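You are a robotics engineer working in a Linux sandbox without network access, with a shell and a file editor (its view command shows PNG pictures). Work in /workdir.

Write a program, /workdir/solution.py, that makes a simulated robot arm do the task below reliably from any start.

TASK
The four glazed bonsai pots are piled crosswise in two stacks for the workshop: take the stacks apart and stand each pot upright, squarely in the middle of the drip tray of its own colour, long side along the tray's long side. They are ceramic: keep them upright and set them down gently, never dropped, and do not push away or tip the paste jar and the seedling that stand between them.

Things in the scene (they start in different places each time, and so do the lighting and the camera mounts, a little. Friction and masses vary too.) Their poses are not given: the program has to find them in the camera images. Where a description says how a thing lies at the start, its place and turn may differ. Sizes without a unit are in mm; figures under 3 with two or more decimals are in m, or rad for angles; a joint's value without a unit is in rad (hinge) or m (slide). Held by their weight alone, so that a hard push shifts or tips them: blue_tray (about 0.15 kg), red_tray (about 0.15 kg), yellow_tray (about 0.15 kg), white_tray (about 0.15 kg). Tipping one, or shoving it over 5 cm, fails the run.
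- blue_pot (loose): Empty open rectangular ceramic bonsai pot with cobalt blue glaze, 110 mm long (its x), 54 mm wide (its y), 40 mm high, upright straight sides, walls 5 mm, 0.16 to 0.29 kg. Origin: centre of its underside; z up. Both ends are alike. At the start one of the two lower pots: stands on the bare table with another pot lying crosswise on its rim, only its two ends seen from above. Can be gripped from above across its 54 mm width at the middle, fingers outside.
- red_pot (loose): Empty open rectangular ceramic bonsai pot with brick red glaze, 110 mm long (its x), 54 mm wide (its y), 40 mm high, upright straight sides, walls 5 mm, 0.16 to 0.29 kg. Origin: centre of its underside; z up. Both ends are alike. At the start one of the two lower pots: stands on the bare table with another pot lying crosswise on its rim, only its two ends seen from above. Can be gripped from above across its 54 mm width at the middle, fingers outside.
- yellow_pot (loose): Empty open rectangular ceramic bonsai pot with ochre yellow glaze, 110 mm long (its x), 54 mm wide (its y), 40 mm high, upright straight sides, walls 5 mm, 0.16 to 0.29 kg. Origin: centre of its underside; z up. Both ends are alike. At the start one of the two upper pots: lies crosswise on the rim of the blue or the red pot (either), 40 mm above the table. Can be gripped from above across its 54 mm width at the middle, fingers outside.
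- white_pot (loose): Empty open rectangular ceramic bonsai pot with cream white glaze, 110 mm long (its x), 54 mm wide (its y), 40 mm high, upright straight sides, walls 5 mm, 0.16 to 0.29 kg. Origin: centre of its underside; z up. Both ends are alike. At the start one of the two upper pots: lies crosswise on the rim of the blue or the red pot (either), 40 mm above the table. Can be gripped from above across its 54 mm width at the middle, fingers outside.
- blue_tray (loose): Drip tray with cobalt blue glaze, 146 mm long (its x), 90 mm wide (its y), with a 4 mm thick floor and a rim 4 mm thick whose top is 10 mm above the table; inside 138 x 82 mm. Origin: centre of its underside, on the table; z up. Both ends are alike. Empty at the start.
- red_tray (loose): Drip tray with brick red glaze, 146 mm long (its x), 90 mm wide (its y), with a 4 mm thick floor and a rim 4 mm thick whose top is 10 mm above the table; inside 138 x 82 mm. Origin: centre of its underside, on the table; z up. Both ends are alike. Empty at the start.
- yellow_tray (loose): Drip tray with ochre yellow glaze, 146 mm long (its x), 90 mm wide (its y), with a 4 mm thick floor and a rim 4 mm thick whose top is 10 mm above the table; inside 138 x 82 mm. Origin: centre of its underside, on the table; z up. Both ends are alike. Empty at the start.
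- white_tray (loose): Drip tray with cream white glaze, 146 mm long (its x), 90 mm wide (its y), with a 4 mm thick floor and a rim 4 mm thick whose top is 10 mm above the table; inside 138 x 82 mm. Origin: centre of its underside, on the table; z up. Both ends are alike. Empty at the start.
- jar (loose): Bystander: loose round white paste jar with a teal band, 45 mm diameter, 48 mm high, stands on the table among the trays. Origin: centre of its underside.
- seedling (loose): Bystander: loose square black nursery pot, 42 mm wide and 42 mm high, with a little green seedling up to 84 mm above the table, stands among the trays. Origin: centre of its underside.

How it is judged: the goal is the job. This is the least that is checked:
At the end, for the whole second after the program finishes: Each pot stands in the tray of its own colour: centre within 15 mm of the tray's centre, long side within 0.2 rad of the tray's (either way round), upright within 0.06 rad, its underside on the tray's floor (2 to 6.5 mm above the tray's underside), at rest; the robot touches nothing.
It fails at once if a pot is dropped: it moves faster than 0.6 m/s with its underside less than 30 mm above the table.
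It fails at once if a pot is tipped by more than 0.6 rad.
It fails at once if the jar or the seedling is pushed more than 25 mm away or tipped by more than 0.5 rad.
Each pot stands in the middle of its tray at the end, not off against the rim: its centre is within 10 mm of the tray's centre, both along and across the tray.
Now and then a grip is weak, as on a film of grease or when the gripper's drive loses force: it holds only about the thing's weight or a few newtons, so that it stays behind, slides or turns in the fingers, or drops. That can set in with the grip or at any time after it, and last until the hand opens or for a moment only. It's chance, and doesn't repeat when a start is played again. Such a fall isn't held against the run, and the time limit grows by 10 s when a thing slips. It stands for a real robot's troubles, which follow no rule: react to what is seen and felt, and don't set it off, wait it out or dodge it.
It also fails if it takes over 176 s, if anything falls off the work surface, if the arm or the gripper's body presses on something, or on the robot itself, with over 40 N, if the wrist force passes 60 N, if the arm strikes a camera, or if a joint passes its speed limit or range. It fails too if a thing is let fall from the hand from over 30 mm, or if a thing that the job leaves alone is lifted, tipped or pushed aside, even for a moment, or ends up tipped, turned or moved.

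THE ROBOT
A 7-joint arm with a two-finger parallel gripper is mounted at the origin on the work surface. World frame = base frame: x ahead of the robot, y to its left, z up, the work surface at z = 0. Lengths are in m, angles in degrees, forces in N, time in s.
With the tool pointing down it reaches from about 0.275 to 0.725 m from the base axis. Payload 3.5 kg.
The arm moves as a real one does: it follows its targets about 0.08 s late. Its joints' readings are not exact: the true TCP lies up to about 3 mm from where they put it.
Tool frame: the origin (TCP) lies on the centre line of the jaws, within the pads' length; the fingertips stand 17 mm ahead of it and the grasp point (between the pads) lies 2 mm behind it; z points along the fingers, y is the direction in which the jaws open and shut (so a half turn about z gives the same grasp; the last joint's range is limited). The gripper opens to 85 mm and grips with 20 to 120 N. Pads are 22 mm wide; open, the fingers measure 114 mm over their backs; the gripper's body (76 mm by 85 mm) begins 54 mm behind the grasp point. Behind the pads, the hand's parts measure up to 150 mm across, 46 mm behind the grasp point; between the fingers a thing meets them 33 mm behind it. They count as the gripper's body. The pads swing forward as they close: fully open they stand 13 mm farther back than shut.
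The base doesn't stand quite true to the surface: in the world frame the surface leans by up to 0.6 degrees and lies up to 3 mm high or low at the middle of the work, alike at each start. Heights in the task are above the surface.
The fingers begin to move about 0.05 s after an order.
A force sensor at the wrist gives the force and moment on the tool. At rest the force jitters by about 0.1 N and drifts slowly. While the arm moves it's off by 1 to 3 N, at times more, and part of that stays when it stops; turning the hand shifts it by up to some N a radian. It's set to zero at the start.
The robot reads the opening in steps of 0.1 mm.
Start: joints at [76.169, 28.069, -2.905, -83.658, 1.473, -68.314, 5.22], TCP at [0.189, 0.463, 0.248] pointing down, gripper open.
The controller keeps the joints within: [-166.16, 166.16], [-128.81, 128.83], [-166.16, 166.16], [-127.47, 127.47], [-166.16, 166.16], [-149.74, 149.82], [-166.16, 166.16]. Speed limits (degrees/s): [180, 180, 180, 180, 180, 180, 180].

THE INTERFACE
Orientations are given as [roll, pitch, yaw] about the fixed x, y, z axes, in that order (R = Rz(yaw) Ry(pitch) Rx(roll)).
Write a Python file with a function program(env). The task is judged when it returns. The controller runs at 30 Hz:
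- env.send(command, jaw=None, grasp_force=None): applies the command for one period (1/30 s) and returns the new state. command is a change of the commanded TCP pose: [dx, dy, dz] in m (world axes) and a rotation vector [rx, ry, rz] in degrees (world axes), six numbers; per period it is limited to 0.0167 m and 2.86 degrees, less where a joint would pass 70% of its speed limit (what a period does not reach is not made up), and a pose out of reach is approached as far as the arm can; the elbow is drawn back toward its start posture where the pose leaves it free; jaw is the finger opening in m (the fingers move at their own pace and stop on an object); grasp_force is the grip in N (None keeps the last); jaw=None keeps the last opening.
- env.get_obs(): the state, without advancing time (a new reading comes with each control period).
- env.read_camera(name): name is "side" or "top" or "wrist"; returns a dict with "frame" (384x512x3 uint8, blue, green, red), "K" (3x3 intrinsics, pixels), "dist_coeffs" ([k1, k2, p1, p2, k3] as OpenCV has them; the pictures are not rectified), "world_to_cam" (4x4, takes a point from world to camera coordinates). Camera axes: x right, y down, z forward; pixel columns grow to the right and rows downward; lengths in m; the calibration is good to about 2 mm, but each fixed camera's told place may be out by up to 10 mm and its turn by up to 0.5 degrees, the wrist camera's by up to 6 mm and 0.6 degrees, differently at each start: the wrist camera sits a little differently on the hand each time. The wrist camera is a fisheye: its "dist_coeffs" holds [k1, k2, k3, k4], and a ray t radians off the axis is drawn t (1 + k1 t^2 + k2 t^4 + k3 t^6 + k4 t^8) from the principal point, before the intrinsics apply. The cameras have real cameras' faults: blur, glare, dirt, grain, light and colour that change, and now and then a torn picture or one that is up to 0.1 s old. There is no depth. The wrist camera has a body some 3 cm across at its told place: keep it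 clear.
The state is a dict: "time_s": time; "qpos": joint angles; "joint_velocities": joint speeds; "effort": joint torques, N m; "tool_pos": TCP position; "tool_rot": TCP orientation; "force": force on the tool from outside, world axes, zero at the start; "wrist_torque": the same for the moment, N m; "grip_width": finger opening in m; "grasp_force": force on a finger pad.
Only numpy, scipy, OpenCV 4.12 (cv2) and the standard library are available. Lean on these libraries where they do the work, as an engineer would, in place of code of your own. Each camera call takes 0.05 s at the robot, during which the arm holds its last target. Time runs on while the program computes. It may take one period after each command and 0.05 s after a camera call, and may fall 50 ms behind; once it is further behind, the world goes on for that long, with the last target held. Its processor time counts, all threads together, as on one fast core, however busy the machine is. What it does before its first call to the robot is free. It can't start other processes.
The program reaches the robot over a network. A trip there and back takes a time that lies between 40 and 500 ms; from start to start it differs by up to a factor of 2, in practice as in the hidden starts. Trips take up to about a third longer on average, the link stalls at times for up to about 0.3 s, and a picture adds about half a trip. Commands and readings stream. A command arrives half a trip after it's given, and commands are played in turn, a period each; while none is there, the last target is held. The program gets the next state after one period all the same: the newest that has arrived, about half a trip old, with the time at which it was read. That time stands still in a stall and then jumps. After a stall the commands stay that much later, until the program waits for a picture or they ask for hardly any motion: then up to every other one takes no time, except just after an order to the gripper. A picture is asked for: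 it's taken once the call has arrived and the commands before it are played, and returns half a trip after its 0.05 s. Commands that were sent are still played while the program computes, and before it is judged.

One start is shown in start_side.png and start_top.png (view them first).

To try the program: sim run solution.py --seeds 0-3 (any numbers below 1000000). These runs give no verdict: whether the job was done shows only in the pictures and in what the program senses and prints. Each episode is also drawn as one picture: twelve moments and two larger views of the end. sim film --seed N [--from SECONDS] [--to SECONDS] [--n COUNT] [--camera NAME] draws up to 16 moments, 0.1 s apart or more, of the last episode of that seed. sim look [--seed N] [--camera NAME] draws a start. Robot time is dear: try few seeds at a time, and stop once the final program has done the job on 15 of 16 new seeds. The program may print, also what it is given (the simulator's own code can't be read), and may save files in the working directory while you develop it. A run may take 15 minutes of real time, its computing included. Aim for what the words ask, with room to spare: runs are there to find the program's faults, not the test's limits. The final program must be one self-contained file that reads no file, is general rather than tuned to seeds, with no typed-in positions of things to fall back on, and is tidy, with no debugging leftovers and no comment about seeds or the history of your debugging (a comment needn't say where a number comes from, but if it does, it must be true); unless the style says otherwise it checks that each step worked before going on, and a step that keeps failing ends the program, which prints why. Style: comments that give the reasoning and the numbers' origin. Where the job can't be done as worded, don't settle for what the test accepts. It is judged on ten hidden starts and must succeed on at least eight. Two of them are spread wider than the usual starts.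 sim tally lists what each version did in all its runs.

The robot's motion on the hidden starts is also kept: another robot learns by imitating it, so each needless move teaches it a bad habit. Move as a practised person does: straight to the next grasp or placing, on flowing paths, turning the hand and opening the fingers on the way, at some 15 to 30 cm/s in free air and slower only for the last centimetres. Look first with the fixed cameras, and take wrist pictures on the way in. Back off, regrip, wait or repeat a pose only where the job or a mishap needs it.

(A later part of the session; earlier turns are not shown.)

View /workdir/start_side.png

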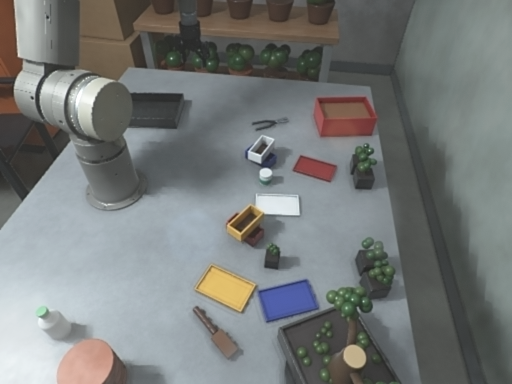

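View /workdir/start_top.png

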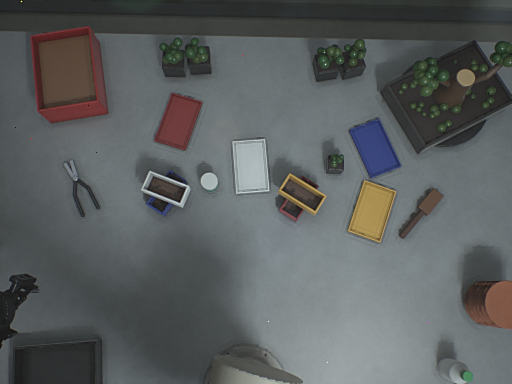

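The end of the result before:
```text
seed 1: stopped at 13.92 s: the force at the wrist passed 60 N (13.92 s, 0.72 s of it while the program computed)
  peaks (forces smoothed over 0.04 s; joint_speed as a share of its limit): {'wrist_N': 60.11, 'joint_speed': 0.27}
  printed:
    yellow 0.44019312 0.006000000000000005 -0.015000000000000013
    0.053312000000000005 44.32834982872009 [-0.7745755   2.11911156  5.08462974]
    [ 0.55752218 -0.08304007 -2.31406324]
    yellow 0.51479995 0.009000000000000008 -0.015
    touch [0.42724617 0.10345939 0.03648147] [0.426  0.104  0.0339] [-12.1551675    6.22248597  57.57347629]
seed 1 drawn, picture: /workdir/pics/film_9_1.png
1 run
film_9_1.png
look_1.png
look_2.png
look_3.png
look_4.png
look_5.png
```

```bash
cd /workdir; cat > show.py <<'E'
import pickle,glob,sys,cv2,numpy as np
np.set_printoptions(precision=4,suppress=True,linewidth=200)
d=pickle.load(open(sorted(glob.glob('data/r_*'))[-1],'rb'))
for i,(p,y,o) in enumerate(d['log']):
    if i>95 and (i<175 or i>len(d['log'])-55): print(i,round(o['time_s'],3),p,o['tool_pos'],o['force'].round(1),o['wrist_torque'].round(2),round(o['grip_width'],4),round(o['grasp_force'],1))
ims=[cv2.resize(c['frame'][40:300,100:420],None,fx=3,fy=3,interpolation=cv2.INTER_CUBIC) for c in d['pics'] if c['name']=='wrist' and c['tag'][:4] not in('star','pot2')]
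print([c['tag'] for c in d['pics']])
cv2.imwrite('v.png',np.vstack([np.hstack(ims[i:i+2]) for i in (0,2)]))
E
python3 show.py
```

View /workdir/v.png

View /workdir/pics/film_9_1.png

```text
96 5.292 [0.4678 0.3445 0.0744] [0.4674 0.3472 0.0893] [-0.3 -0.5 -0.2] [ 0.01  0.01 -0.  ] 0.085 0.0
97 5.325 [0.4679 0.3443 0.0734] [0.4677 0.3465 0.0866] [-0.7  0.2  0.4] [-0.01 -0.   -0.  ] 0.085 0.0
98 5.358 [0.4679 0.3441 0.0726] [0.4679 0.346  0.084 ] [ 0.3 -0.9 -0. ] [ 0.  0. -0.] 0.085 0.0
99 5.392 [0.468  0.344  0.0722] [0.4681 0.3454 0.0816] [-0.4 -0.  -1. ] [0.01 0.01 0.01] 0.085 0.0
100 5.425 [0.468 0.344 0.072] [0.4683 0.345  0.0795] [ 0.1 -0.1 -1. ] [ 0. -0. -0.] 0.085 0.0
101 5.458 [0.468 0.344 0.072] [0.4685 0.3445 0.0776] [ 0.3  0.2 -0.1] [-0.   -0.01  0.01] 0.085 0.0
102 5.483 [0.468 0.344 0.072] [0.4686 0.3443 0.0763] [ 0.2  0.5 -0.1] [ 0.01  0.   -0.  ] 0.085 0.0
103 5.517 [0.468 0.344 0.072] [0.4687 0.3439 0.0749] [0.3 0.6 0.5] [0.01 0.01 0.  ] 0.085 0.0
104 5.558 [0.468 0.344 0.072] [0.4688 0.3436 0.0735] [1.3 0.3 0.1] [ 0.   -0.01  0.  ] 0.085 0.0
105 5.592 [0.468 0.344 0.072] [0.4689 0.3435 0.0727] [ 0.3  0.7 -0.3] [0.   0.01 0.  ] 0.085 0.0
106 5.625 [0.468 0.344 0.072] [0.469  0.3434 0.0723] [-0.3  0.5 -0.2] [-0.   -0.   -0.01] 0.085 0.0
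107 5.658 [0.468 0.344 0.072] [0.469  0.3433 0.0721] [-0.   0.2 -0.6] [-0.01 -0.02  0.  ] 0.0837 0.0
108 5.692 [0.468 0.344 0.072] [0.4691 0.3434 0.0722] [-0.2  0.3 -0.1] [ 0.01  0.   -0.01] 0.0795 0.0
109 5.725 [0.468 0.344 0.072] [0.4692 0.3435 0.0723] [-0.1  0.5  0.2] [ 0.   -0.   -0.01] 0.0751 0.0
110 5.758 [0.468 0.344 0.072] [0.4693 0.3434 0.0724] [-0.1  0.5  0.4] [ 0.01  0.01 -0.  ] 0.0704 0.0
111 5.792 [0.468 0.344 0.072] [0.4692 0.3433 0.0723] [-0.   0.3  0.1] [0. 0. 0.] 0.0658 0.0
112 5.817 [0.468 0.344 0.072] [0.4692 0.3432 0.0722] [-0.1  0.1 -0.2] [-0.01  0.01 -0.  ] 0.0622 0.0
113 5.858 [0.468 0.344 0.072] [0.4695 0.3432 0.0724] [ 0.9 -0.6  1. ] [-0.07 -0.15  0.01] 0.0562 0.3
114 5.875 [0.468 0.344 0.072] [0.4695 0.3432 0.0725] [-0.7  2.7 16.8] [0.54 0.83 0.02] 0.0537 12.0
115 5.925 [0.468 0.344 0.072] [0.4697 0.3434 0.0728] [-0.8  0.7 -1.2] [-0.04  0.04  0.01] 0.0533 43.3
116 5.958 [0.468 0.344 0.072] [0.4697 0.3435 0.0727] [-0.9  0.3  3.3] [-0.08  0.23  0.03] 0.0533 44.0
117 5.992 [0.468 0.344 0.072] [0.4697 0.3434 0.0727] [-0.6  1.   3. ] [0.18 0.06 0.  ] 0.0533 44.0
118 6.025 [0.468 0.344 0.072] [0.4697 0.3434 0.0727] [-1.   1.3  6.3] [ 0.18  0.28 -0.01] 0.0533 44.5
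119 6.058 [0.468 0.344 0.072] [0.4697 0.3434 0.0727] [-0.   1.1  4.9] [ 0.15  0.09 -0.02] 0.0533 44.3
120 6.083 [0.468 0.344 0.072] [0.4697 0.3434 0.0727] [-0.   1.   6.2] [0.11 0.1  0.  ] 0.0533 44.3
121 6.125 [0.468 0.344 0.072] [0.4697 0.3434 0.0727] [-0.4  1.6  5.6] [0.23 0.2  0.  ] 0.0533 44.3
122 6.158 [0.468 0.344 0.072] [0.4697 0.3434 0.0727] [-0.3  1.4  6. ] [ 0.19  0.18 -0.  ] 0.0533 44.3
123 6.192 [0.468 0.344 0.072] [0.4697 0.3434 0.0727] [-0.3  1.5  5.6] [ 0.21  0.16 -0.01] 0.0533 44.3
124 6.225 [0.468 0.344 0.072] [0.4697 0.3434 0.0727] [-0.7  2.1  5.6] [ 0.33  0.25 -0.01] 0.0533 44.3
125 6.25 [0.468 0.344 0.072] [0.4697 0.3434 0.0727] [-0.9  2.3  5.6] [ 0.37  0.26 -0.  ] 0.0533 44.3
126 6.292 [0.468 0.344 0.072] [0.4697 0.3434 0.0727] [-0.8  2.3  5.3] [0.39 0.26 0.  ] 0.0533 44.3
127 6.325 [0.468 0.344 0.072] [0.4697 0.3433 0.0727] [-0.9  2.1  5. ] [ 0.34  0.24 -0.02] 0.0533 44.3
128 6.358 [0.468 0.344 0.072] [0.4698 0.3433 0.0727] [-0.9  2.1  5. ] [ 0.32  0.24 -0.  ] 0.0533 44.3
129 6.392 [0.468 0.344 0.072] [0.4698 0.3432 0.0727] [-1.   2.   5.2] [0.32 0.26 0.  ] 0.0533 44.3
130 6.425 [0.468 0.344 0.072] [0.4698 0.3432 0.0727] [-0.8  2.1  5.1] [ 0.33  0.27 -0.01] 0.0533 44.3
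131 6.75 [0.468 0.344 0.073] [0.4699 0.3429 0.0727] [0.4 1.6 5. ] [0.21 0.04 0.  ] 0.0533 44.2
132 6.775 [0.468  0.344  0.0759] [0.4699 0.3429 0.0727] [0.2 1.4 6.1] [0.17 0.08 0.02] 0.0533 44.2
133 6.817 [0.468  0.344  0.0805] [0.4699 0.3429 0.0727] [0.5 1.1 6.8] [ 0.11  0.04 -0.01] 0.0533 44.3
134 6.85 [0.468  0.344  0.0867] [0.4699 0.3429 0.0727] [0.5 1.1 7.3] [0.1  0.03 0.  ] 0.0533 44.4
135 6.875 [0.468  0.344  0.0941] [0.4699 0.3429 0.0727] [0.5 1.2 7.2] [0.12 0.03 0.01] 0.0533 44.4
136 6.908 [0.468  0.344  0.1023] [0.4699 0.3429 0.0727] [0.5 1.1 7.2] [0.12 0.03 0.01] 0.0533 44.4
137 6.95 [0.468 0.344 0.111] [0.4699 0.3429 0.0727] [1.2 1.7 6.2] [ 0.21 -0.18 -0.  ] 0.0533 44.4
138 6.983 [0.468  0.344  0.1197] [0.4693 0.3425 0.0728] [1.8 1.6 0.1] [ 0.23 -0.23 -0.01] 0.0533 43.6
139 7.017 [0.468  0.344  0.1279] [0.4676 0.3413 0.0733] [ 0.2 -0.1 -5. ] [-0.01  0.01 -0.  ] 0.0533 43.4
140 7.05 [0.468  0.344  0.1353] [0.4658 0.3401 0.0758] [ 0.2 -0.  -7. ] [-0.06  0.12 -0.02] 0.0533 43.4
141 7.083 [0.468  0.344  0.1415] [0.4652 0.3394 0.0814] [-1.   0.2 -5. ] [-0.07  0.12 -0.01] 0.0533 43.4
142 7.108 [0.468  0.344  0.1461] [0.4655 0.3394 0.0871] [-1.1  2.2 -3.5] [-0.04  0.05  0.  ] 0.0533 43.4
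143 7.15 [0.468 0.344 0.149] [0.4665 0.3398 0.0983] [-0.1  3.3 -2.7] [-0.01 -0.04 -0.01] 0.0533 43.4
144 7.175 [0.468 0.344 0.15 ] [0.4671 0.3402 0.1054] [-1.2  1.2 -3.2] [ 0.01 -0.04  0.  ] 0.0533 43.3
145 7.217 [0.468 0.344 0.15 ] [0.4677 0.3411 0.1173] [ 0.7  0.7 -3.6] [-0.   -0.   -0.01] 0.0533 43.3
146 7.242 [0.468 0.344 0.15 ] [0.468  0.3416 0.1242] [-0.4 -0.8 -2.9] [ 0.03  0.01 -0.01] 0.0533 43.3
147 7.283 [0.468 0.344 0.15 ] [0.4685 0.3425 0.1347] [ 0.2 -1.9 -1.5] [ 0.02  0.01 -0.  ] 0.0533 43.3
148 7.317 [0.468 0.344 0.15 ] [0.4689 0.3429 0.1416] [-0.6 -0.9 -0.4] [ 0.01  0.01 -0.  ] 0.0533 43.3
149 7.35 [0.468 0.344 0.15 ] [0.4692 0.3433 0.1468] [-1.4 -0.5  0.5] [-0.01  0.02 -0.01] 0.0533 43.3
150 7.383 [0.468 0.344 0.15 ] [0.4695 0.3436 0.1502] [-0.5 -0.2  0.3] [-0.    0.   -0.01] 0.0533 43.3
151 7.408 [0.468 0.344 0.15 ] [0.4697 0.3438 0.1514] [0.3 0.  0.3] [ 0.02 -0.04 -0.01] 0.0533 43.3
152 7.45 [0.468 0.344 0.15 ] [0.4693 0.3438 0.1512] [ 0.7  0.9 -0.4] [ 0.03 -0.04  0.01] 0.0533 43.4
153 7.483 [0.468 0.344 0.15 ] [0.4685 0.3436 0.1501] [-0.1  0.2 -2.6] [-0.02  0.07 -0.  ] 0.0533 43.4
154 7.508 [0.468 0.344 0.15 ] [0.4682 0.3435 0.1496] [-0.6 -0.3 -3. ] [-0.03  0.07  0.01] 0.0533 43.4
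155 7.55 [0.468 0.344 0.15 ] [0.4684 0.3437 0.1498] [-0.1  0.4 -2.1] [ 0.06  0.01 -0.  ] 0.0533 43.4
156 7.575 [0.468 0.344 0.15 ] [0.4686 0.3437 0.1499] [ 0.3  0.6 -1.5] [ 0.03 -0.03 -0.  ] 0.0533 43.4
157 7.617 [0.468 0.344 0.15 ] [0.4687 0.3435 0.1499] [ 0.   0.4 -2.3] [-0.01 -0.01  0.01] 0.0533 43.4
158 7.642 [0.468 0.344 0.15 ] [0.4686 0.3433 0.1497] [ 0.3  0.2 -2.2] [-0.01  0.    0.  ] 0.0533 43.4
159 7.683 [0.468 0.344 0.15 ] [0.4687 0.3432 0.1496] [ 0.6 -0.1 -2.3] [-0.    0.01  0.  ] 0.0533 43.4
160 7.717 [0.468  0.3439 0.15  ] [0.4687 0.3432 0.1498] [ 0.6  0.3 -1.8] [-0.   -0.01 -0.01] 0.0533 43.4
161 7.75 [0.4679 0.3435 0.15  ] [0.4688 0.3432 0.1499] [ 0.6  0.1 -1.5] [ 0.02 -0.01 -0.01] 0.0533 43.4
162 7.783 [0.4677 0.3429 0.1499] [0.4688 0.3432 0.1498] [ 0.6  0.  -1.7] [ 0.01 -0.01  0.  ] 0.0533 43.4
163 7.817 [0.4676 0.342  0.1499] [0.4687 0.3431 0.1497] [ 0.3  0.3 -1.7] [-0.02  0.01 -0.01] 0.0533 43.4
164 7.842 [0.4673 0.3409 0.1498] [0.4687 0.3431 0.1496] [ 0.3  0.4 -2.1] [-0.01  0.01 -0.01] 0.0533 43.4
165 7.883 [0.467  0.3396 0.1497] [0.4687 0.3432 0.1497] [ 0.6  0.3 -2.1] [ 0.   -0.   -0.01] 0.0533 43.4
166 7.917 [0.4666 0.338  0.1496] [0.4688 0.3432 0.1498] [ 0.3  0.1 -1.8] [ 0.01 -0.01 -0.01] 0.0533 43.4
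167 7.95 [0.4662 0.3362 0.1495] [0.4688 0.3432 0.1498] [ 0.9  0.2 -1.7] [-0.01 -0.   -0.01] 0.0533 43.4
168 7.983 [0.4658 0.3342 0.1493] [0.4687 0.3432 0.1497] [ 0.5  0.1 -1.6] [ 0.01  0.   -0.01] 0.0533 43.4
169 8.017 [0.4653 0.3319 0.1492] [0.4688 0.343  0.1497] [ 0.5  1.3 -1.5] [ 0.06 -0.01 -0.  ] 0.0533 43.4
170 8.05 [0.4647 0.3295 0.149 ] [0.4687 0.3424 0.1496] [-0.5  1.9 -2.4] [0.09 0.   0.02] 0.0533 43.4
171 8.083 [0.4641 0.3268 0.1488] [0.4686 0.3412 0.1493] [-0.1  1.5 -1.6] [ 0.08 -0.01  0.  ] 0.0533 43.4
172 8.108 [0.4635 0.324  0.1486] [0.4685 0.3399 0.149 ] [ 0.5  1.4 -1.8] [ 0.06 -0.02 -0.  ] 0.0533 43.4
173 8.15 [0.4628 0.3209 0.1484] [0.4681 0.3373 0.1487] [ 1.  -0.4 -2.3] [-0.   -0.01  0.01] 0.0533 43.4
174 8.183 [0.462  0.3177 0.1482] [0.4678 0.3352 0.1486] [ 0.2  0.3 -2.8] [-0.01 -0.    0.01] 0.0533 43.4
272 12.042 [0.426  0.104  0.0453] [0.4272 0.1036 0.0478] [-0.6 -0.2 -2.2] [ 0.01  0.01 -0.02] 0.0533 43.3
273 12.058 [0.426 0.104 0.045] [0.4272 0.1036 0.0477] [-0.8 -0.1 -2.2] [ 0. -0. -0.] 0.0533 43.3
274 12.108 [0.426  0.104  0.0447] [0.4272 0.1037 0.0474] [-1.  -0.1 -2.5] [-0.    0.02 -0.01] 0.0533 43.3
275 12.142 [0.426  0.104  0.0444] [0.4273 0.1037 0.0472] [-0.9  0.1 -2.2] [-0.01  0.   -0.01] 0.0533 43.3
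276 12.175 [0.426  0.104  0.0441] [0.4274 0.1037 0.047 ] [-1.   0.1 -2.2] [ 0.   -0.    0.01] 0.0533 43.3
277 12.208 [0.426  0.104  0.0438] [0.4275 0.1037 0.0468] [-0.9  0.1 -1.9] [-0.    0.01 -0.  ] 0.0533 43.3
278 12.242 [0.426  0.104  0.0435] [0.4275 0.1037 0.0467] [-1.1  0.2 -1.9] [0.01 0.01 0.01] 0.0533 43.3
279 12.275 [0.426  0.104  0.0432] [0.4276 0.1038 0.0465] [-1.   0.3 -2.1] [-0.02  0.01 -0.02] 0.0533 43.3
280 12.308 [0.426  0.104  0.0429] [0.4277 0.1038 0.0463] [-0.8  0.1 -1.7] [ 0.   -0.01 -0.01] 0.0533 43.3
281 12.342 [0.426  0.104  0.0426] [0.4278 0.1038 0.046 ] [-0.6 -0.2 -1.9] [ 0.01  0.01 -0.01] 0.0533 43.3
282 12.375 [0.426  0.104  0.0423] [0.4277 0.1038 0.0456] [-1.2 -0.2 -2.1] [-0.01 -0.01  0.  ] 0.0533 43.3
283 12.408 [0.426 0.104 0.042] [0.4276 0.1037 0.0451] [-1.3 -0.1 -1.6] [-0.02  0.02  0.  ] 0.0533 43.3
284 12.442 [0.426  0.104  0.0417] [0.4275 0.1037 0.0447] [-1.1 -0.2 -1.6] [-0.    0.   -0.01] 0.0533 43.3
285 12.475 [0.426  0.104  0.0414] [0.4274 0.1036 0.0443] [-1.3  0.2 -1.8] [ 0.    0.01 -0.01] 0.0533 43.3
286 12.508 [0.426  0.104  0.0411] [0.4273 0.1036 0.0439] [-1.4  0.4 -1. ] [-0.  0.  0.] 0.0533 43.3
287 12.542 [0.426  0.104  0.0408] [0.4273 0.1036 0.0435] [-1.3  0.3 -1.5] [0.02 0.   0.01] 0.0533 43.3
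288 12.575 [0.426  0.104  0.0405] [0.4272 0.1035 0.0431] [-1.   0.4 -1.4] [0.   0.02 0.  ] 0.0533 43.3
289 12.6 [0.426  0.104  0.0402] [0.4272 0.1035 0.0429] [-1.1  0.6 -1.5] [0.01 0.01 0.01] 0.0533 43.3
290 12.642 [0.426  0.104  0.0399] [0.4272 0.1035 0.0425] [-1.1  0.5 -1.5] [0.   0.01 0.  ] 0.0533 43.3
291 12.675 [0.426  0.104  0.0396] [0.4272 0.1035 0.0421] [-1.1  0.7 -1.1] [ 0.    0.01 -0.01] 0.0533 43.3
292 12.708 [0.426  0.104  0.0393] [0.4272 0.1035 0.0418] [-1.3  0.1 -1.3] [-0. -0. -0.] 0.0533 43.3
293 12.742 [0.426 0.104 0.039] [0.4272 0.1035 0.0415] [-1.5  0.  -1.3] [ 0.   -0.01  0.  ] 0.0533 43.3
294 12.767 [0.426  0.104  0.0387] [0.4272 0.1035 0.0413] [-1.7 -0.  -1.5] [ 0.01  0.   -0.01] 0.0533 43.3
295 12.808 [0.426  0.104  0.0384] [0.4272 0.1035 0.0409] [-1.3  0.4 -2. ] [ 0.01  0.01 -0.  ] 0.0533 43.3
296 12.842 [0.426  0.104  0.0381] [0.4271 0.1035 0.0406] [-0.8  0.3 -1.8] [ 0.01 -0.    0.  ] 0.0533 43.3
297 12.875 [0.426  0.104  0.0378] [0.4271 0.1035 0.0403] [-0.9  0.3 -2.1] [ 0.    0.02 -0.01] 0.0533 43.3
298 12.908 [0.426  0.104  0.0375] [0.4271 0.1035 0.04  ] [-0.6  0.2 -2.1] [-0.    0.01 -0.01] 0.0533 43.3
299 12.942 [0.426  0.104  0.0372] [0.4271 0.1035 0.0396] [-0.6  0.5 -1.8] [0.   0.01 0.01] 0.0533 43.3
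300 12.975 [0.426  0.104  0.0369] [0.4271 0.1035 0.0393] [-0.7  0.2 -1.7] [0.01 0.01 0.01] 0.0533 43.3
301 12.992 [0.426  0.104  0.0366] [0.4271 0.1035 0.0392] [-0.5 -0.3 -1.9] [0.02 0.01 0.01] 0.0533 43.3
302 13.042 [0.426  0.104  0.0363] [0.4271 0.1035 0.0387] [-1.1  0.  -1.6] [-0.    0.01 -0.01] 0.0533 43.3
303 13.075 [0.426 0.104 0.036] [0.4271 0.1035 0.0384] [-1.   0.4 -1.9] [ 0.01  0.01 -0.01] 0.0533 43.3
304 13.108 [0.426  0.104  0.0357] [0.4271 0.1035 0.0381] [-1.   0.6 -1.8] [0.01 0.01 0.  ] 0.0533 43.3
305 13.142 [0.426  0.104  0.0354] [0.4271 0.1035 0.0378] [-1.   0.5 -1.7] [ 0.01  0.   -0.01] 0.0533 43.3
306 13.175 [0.426  0.104  0.0351] [0.4271 0.1035 0.0375] [-1.1  0.4 -1.7] [-0.01  0.01 -0.01] 0.0533 43.3
307 13.208 [0.426  0.104  0.0348] [0.4271 0.1035 0.0372] [-1.   0.1 -1.5] [ 0.01  0.01 -0.01] 0.0533 43.3
308 13.242 [0.426  0.104  0.0345] [0.4271 0.1035 0.0369] [-0.7  0.3 -1.9] [-0. -0.  0.] 0.0533 43.3
309 13.275 [0.426  0.104  0.0342] [0.4271 0.1035 0.0366] [-0.5  0.7  0.2] [-0.02  0.05  0.01] 0.0533 43.6
310 13.308 [0.426  0.104  0.0339] [0.4272 0.1035 0.0365] [-1.   1.3  5.4] [ 0.02  0.35 -0.02] 0.0533 44.2
311 13.342 [0.426  0.104  0.0339] [0.4273 0.1034 0.0365] [-2.6  1.7 10.7] [ 0.08  0.65 -0.03] 0.0533 44.9
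312 13.367 [0.426  0.104  0.0339] [0.4273 0.1034 0.0364] [-3.9  2.  15.8] [ 0.07  0.94 -0.02] 0.0533 45.4
313 13.408 [0.426  0.104  0.0339] [0.4273 0.1034 0.0364] [-5.8  2.8 22.7] [ 0.22  1.27 -0.05] 0.0533 46.3
314 13.442 [0.426  0.104  0.0339] [0.4273 0.1034 0.0364] [-7.3  3.2 28.4] [ 0.31  1.56 -0.04] 0.0533 47.0
315 13.467 [0.426  0.104  0.0339] [0.4273 0.1034 0.0364] [-8.2  3.6 32.4] [ 0.35  1.78 -0.03] 0.0533 47.4
316 13.508 [0.426  0.104  0.0339] [0.4273 0.1034 0.0364] [-10.    4.3  39.2] [ 0.48  2.12 -0.04] 0.0533 48.1
317 13.542 [0.426  0.104  0.0339] [0.4273 0.1034 0.0364] [-10.7   4.6  42.3] [ 0.54  2.28 -0.03] 0.0533 48.5
318 13.575 [0.426  0.104  0.0339] [0.4273 0.1034 0.0363] [-11.2   4.8  44.3] [ 0.6   2.38 -0.03] 0.0533 48.7
319 13.6 [0.426  0.104  0.0339] [0.4273 0.1034 0.0363] [-11.4   4.9  45.7] [ 0.64  2.43 -0.04] 0.0533 48.9
320 13.642 [0.426  0.104  0.0339] [0.4273 0.1034 0.0363] [-11.7   5.1  47.6] [ 0.72  2.49 -0.05] 0.0533 49.2
321 13.667 [0.426  0.104  0.0339] [0.4273 0.1034 0.0363] [-11.9   5.3  48.9] [ 0.76  2.53 -0.04] 0.0533 49.3
322 13.7 [0.426  0.104  0.0339] [0.4273 0.1034 0.0363] [-12.3   5.4  50.3] [ 0.81  2.61 -0.03] 0.0533 49.6
323 13.742 [0.426  0.104  0.0339] [0.4273 0.1034 0.0363] [-12.5   5.6  52.4] [ 0.89  2.65 -0.05] 0.0533 49.8
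324 13.767 [0.426  0.104  0.0339] [0.4273 0.1034 0.0363] [-12.7   5.9  53.4] [ 0.93  2.7  -0.05] 0.0533 50.0
325 13.808 [0.426  0.104  0.0339] [0.4273 0.1034 0.0363] [-13.1   6.   55.2] [ 1.    2.78 -0.05] 0.0533 50.2
['start', 'start', 'start', 'pot yellow', 'pot2 yellow', 'grip yellow', 'trayoff yellow', 'tray yellow']
```

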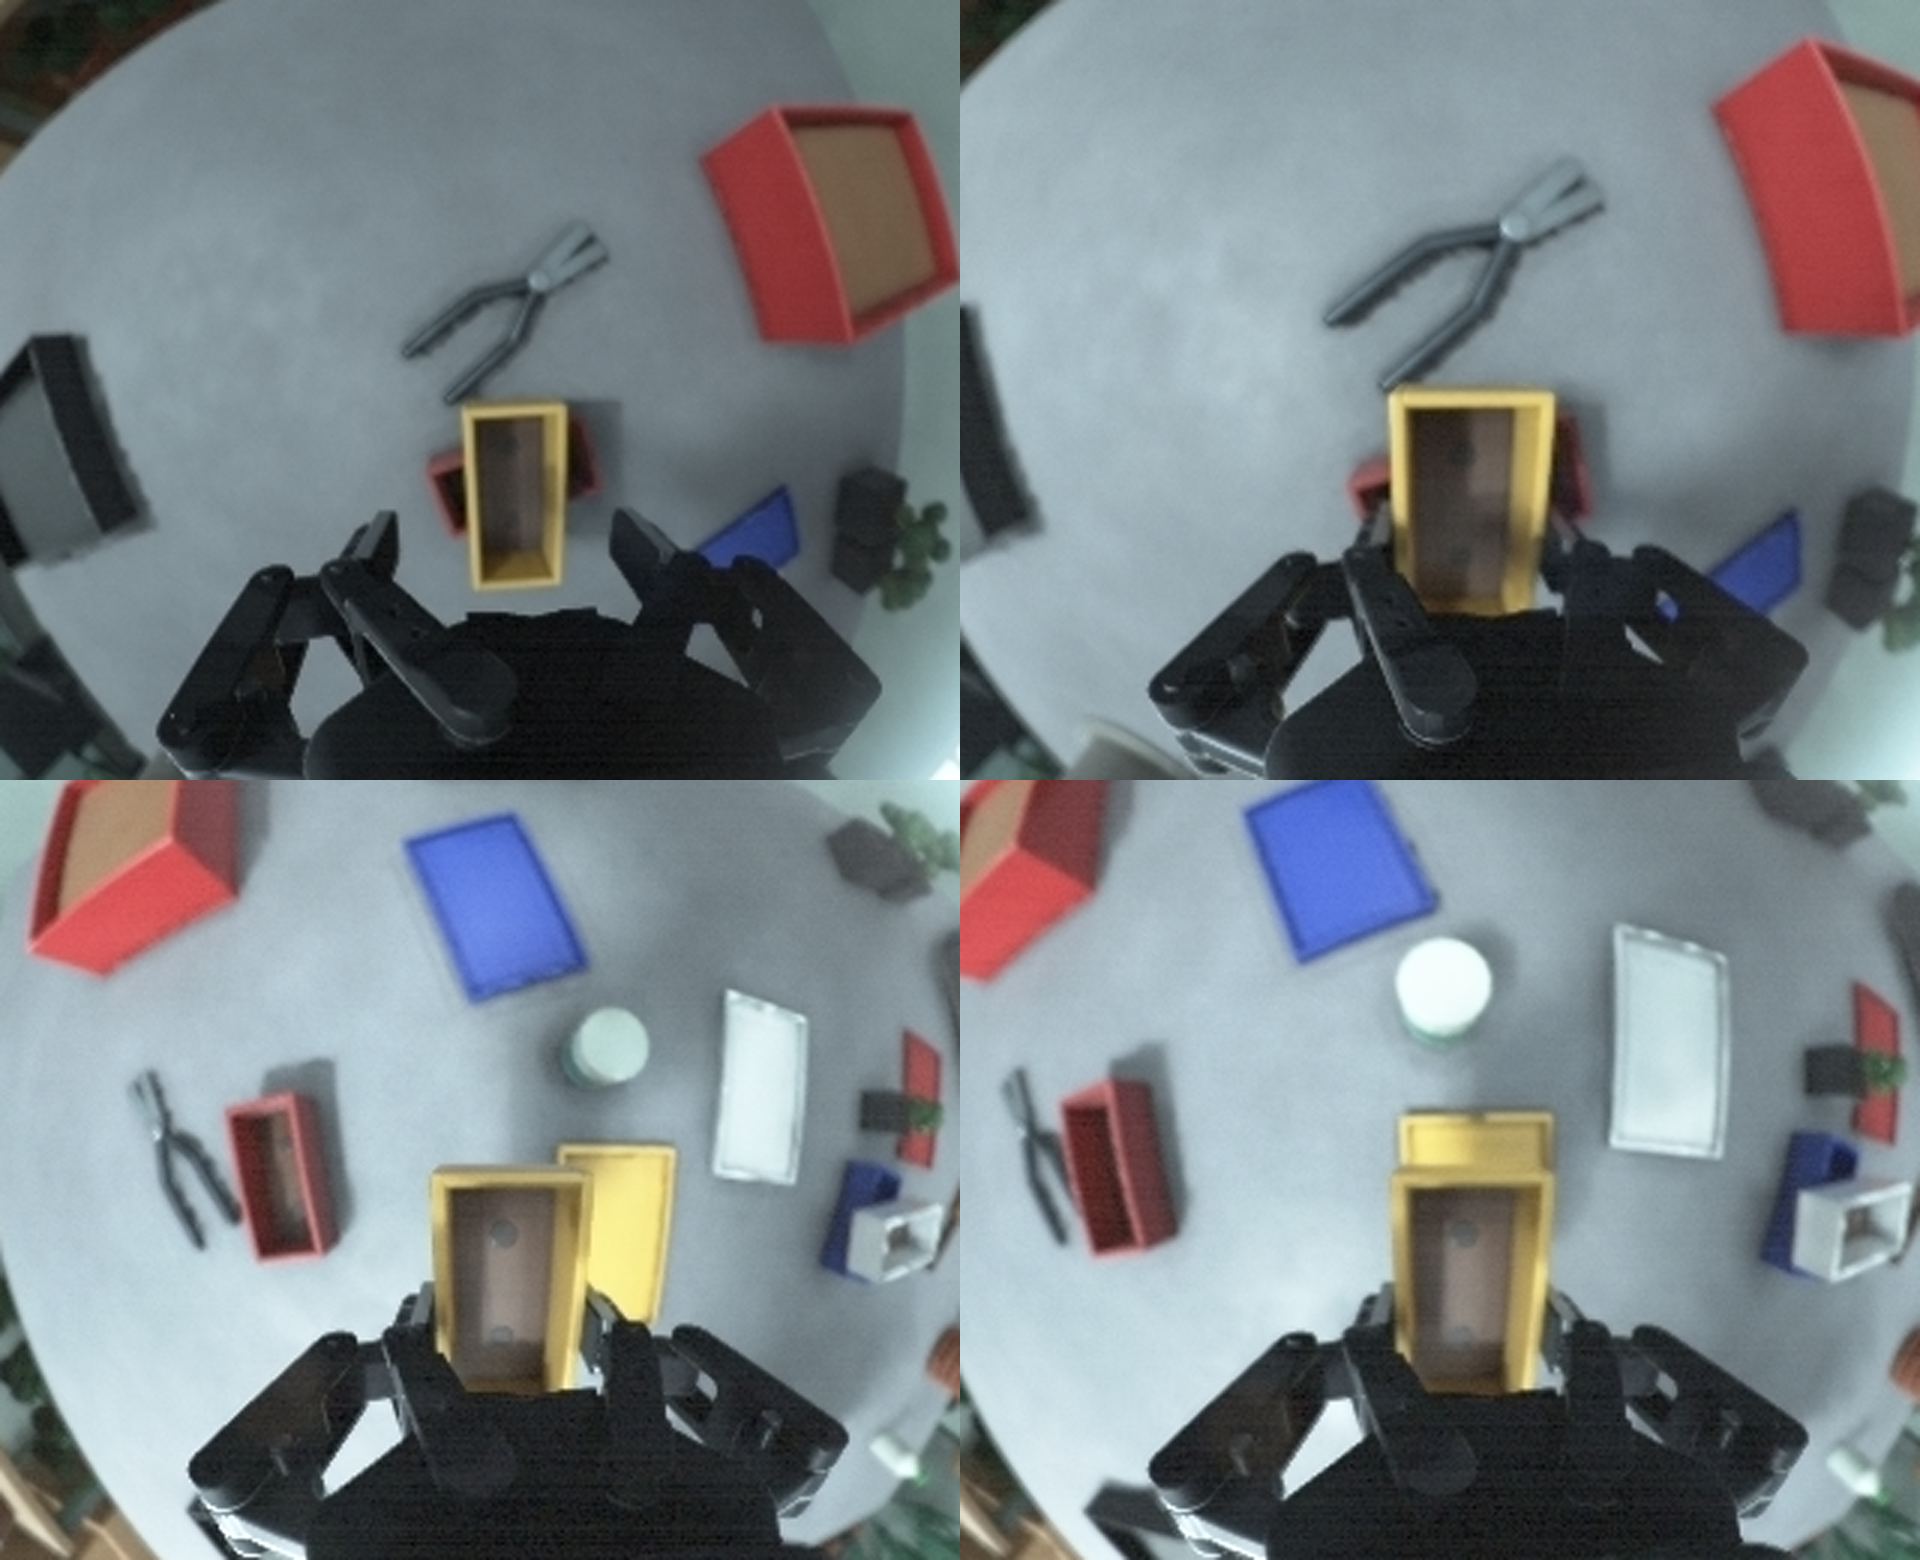

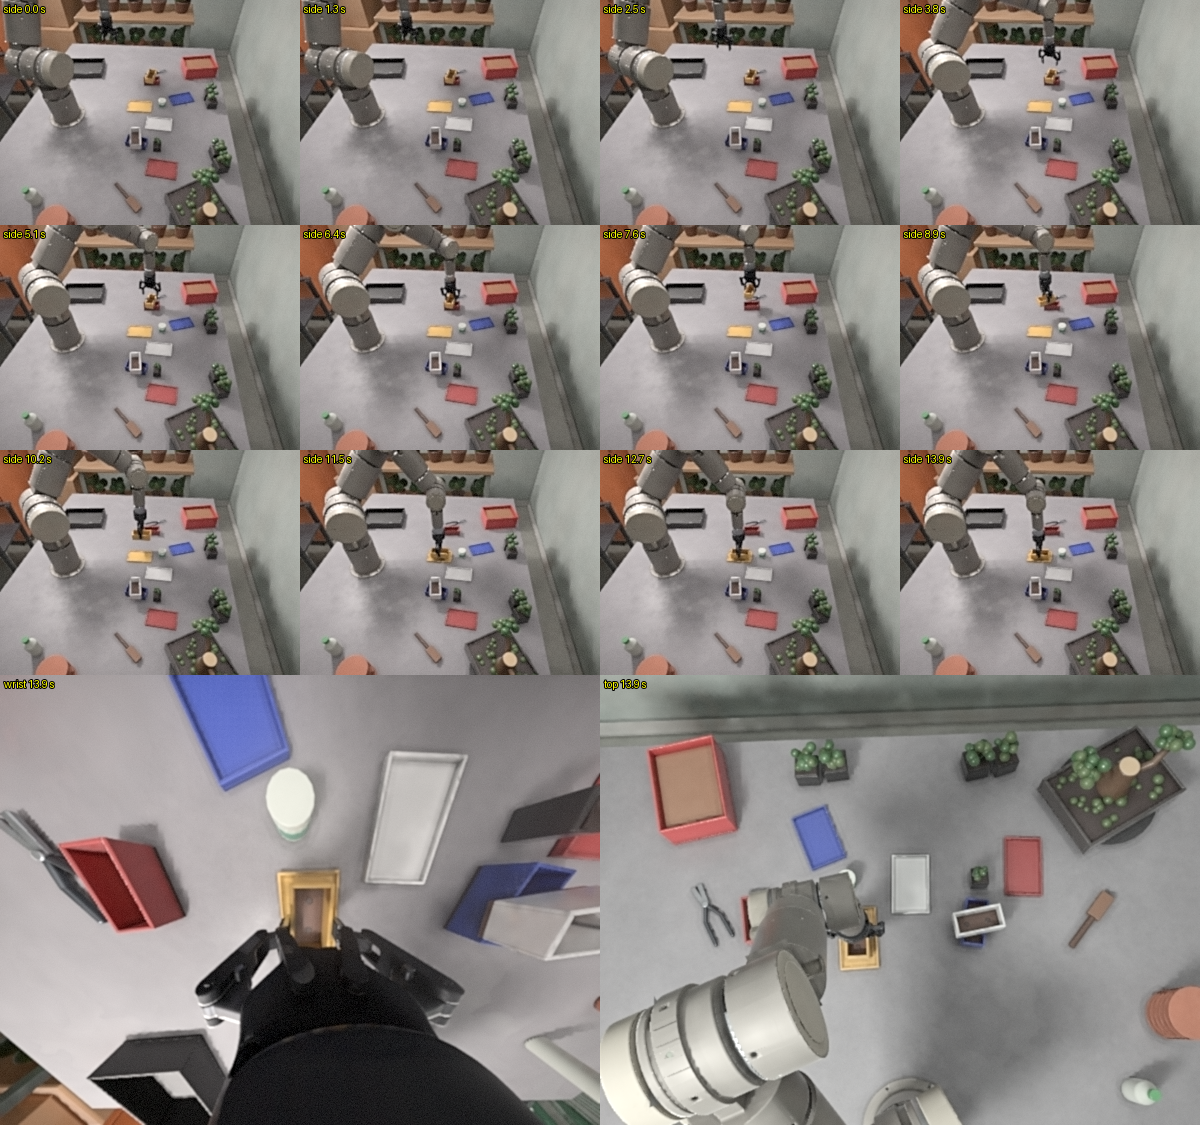

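```bash
cd /workdir; mkdir -p looks; time (for s in $(seq 100 159); do f=$(sim look --seed $s --camera top | sed 's/picture: //'); mv $f looks/top_$s.png; done); python3 -c "
import cv2,numpy as np,glob
ims=[cv2.imread(f)[20:320,40:470] for f in sorted(glob.glob('looks/top*'))]
cv2.imwrite('v.png',np.vstack([np.hstack(ims[i:i+5]) for i in range(0,30,5)]))
cv2.imwrite('v2.png',np.vstack([np.hstack(ims[i:i+5]) for i in range(30,60,5)]))
"; sim tally
```

View /workdir/v.png

```text
version 1, probe.py: 8 runs, on seeds 0-7; peak wrist force 0 N, highest fall 0 mm, largest shift of a thing to be left alone 0 mm
version 2, probe2.py: 1 runs, on seeds 1; peak wrist force 60 N, highest fall 0 mm, largest shift of a thing to be left alone 0 mm
The program as it stands hasn't run.

real	2m59.009s
user	0m1.966s
sys	0m0.424s
```

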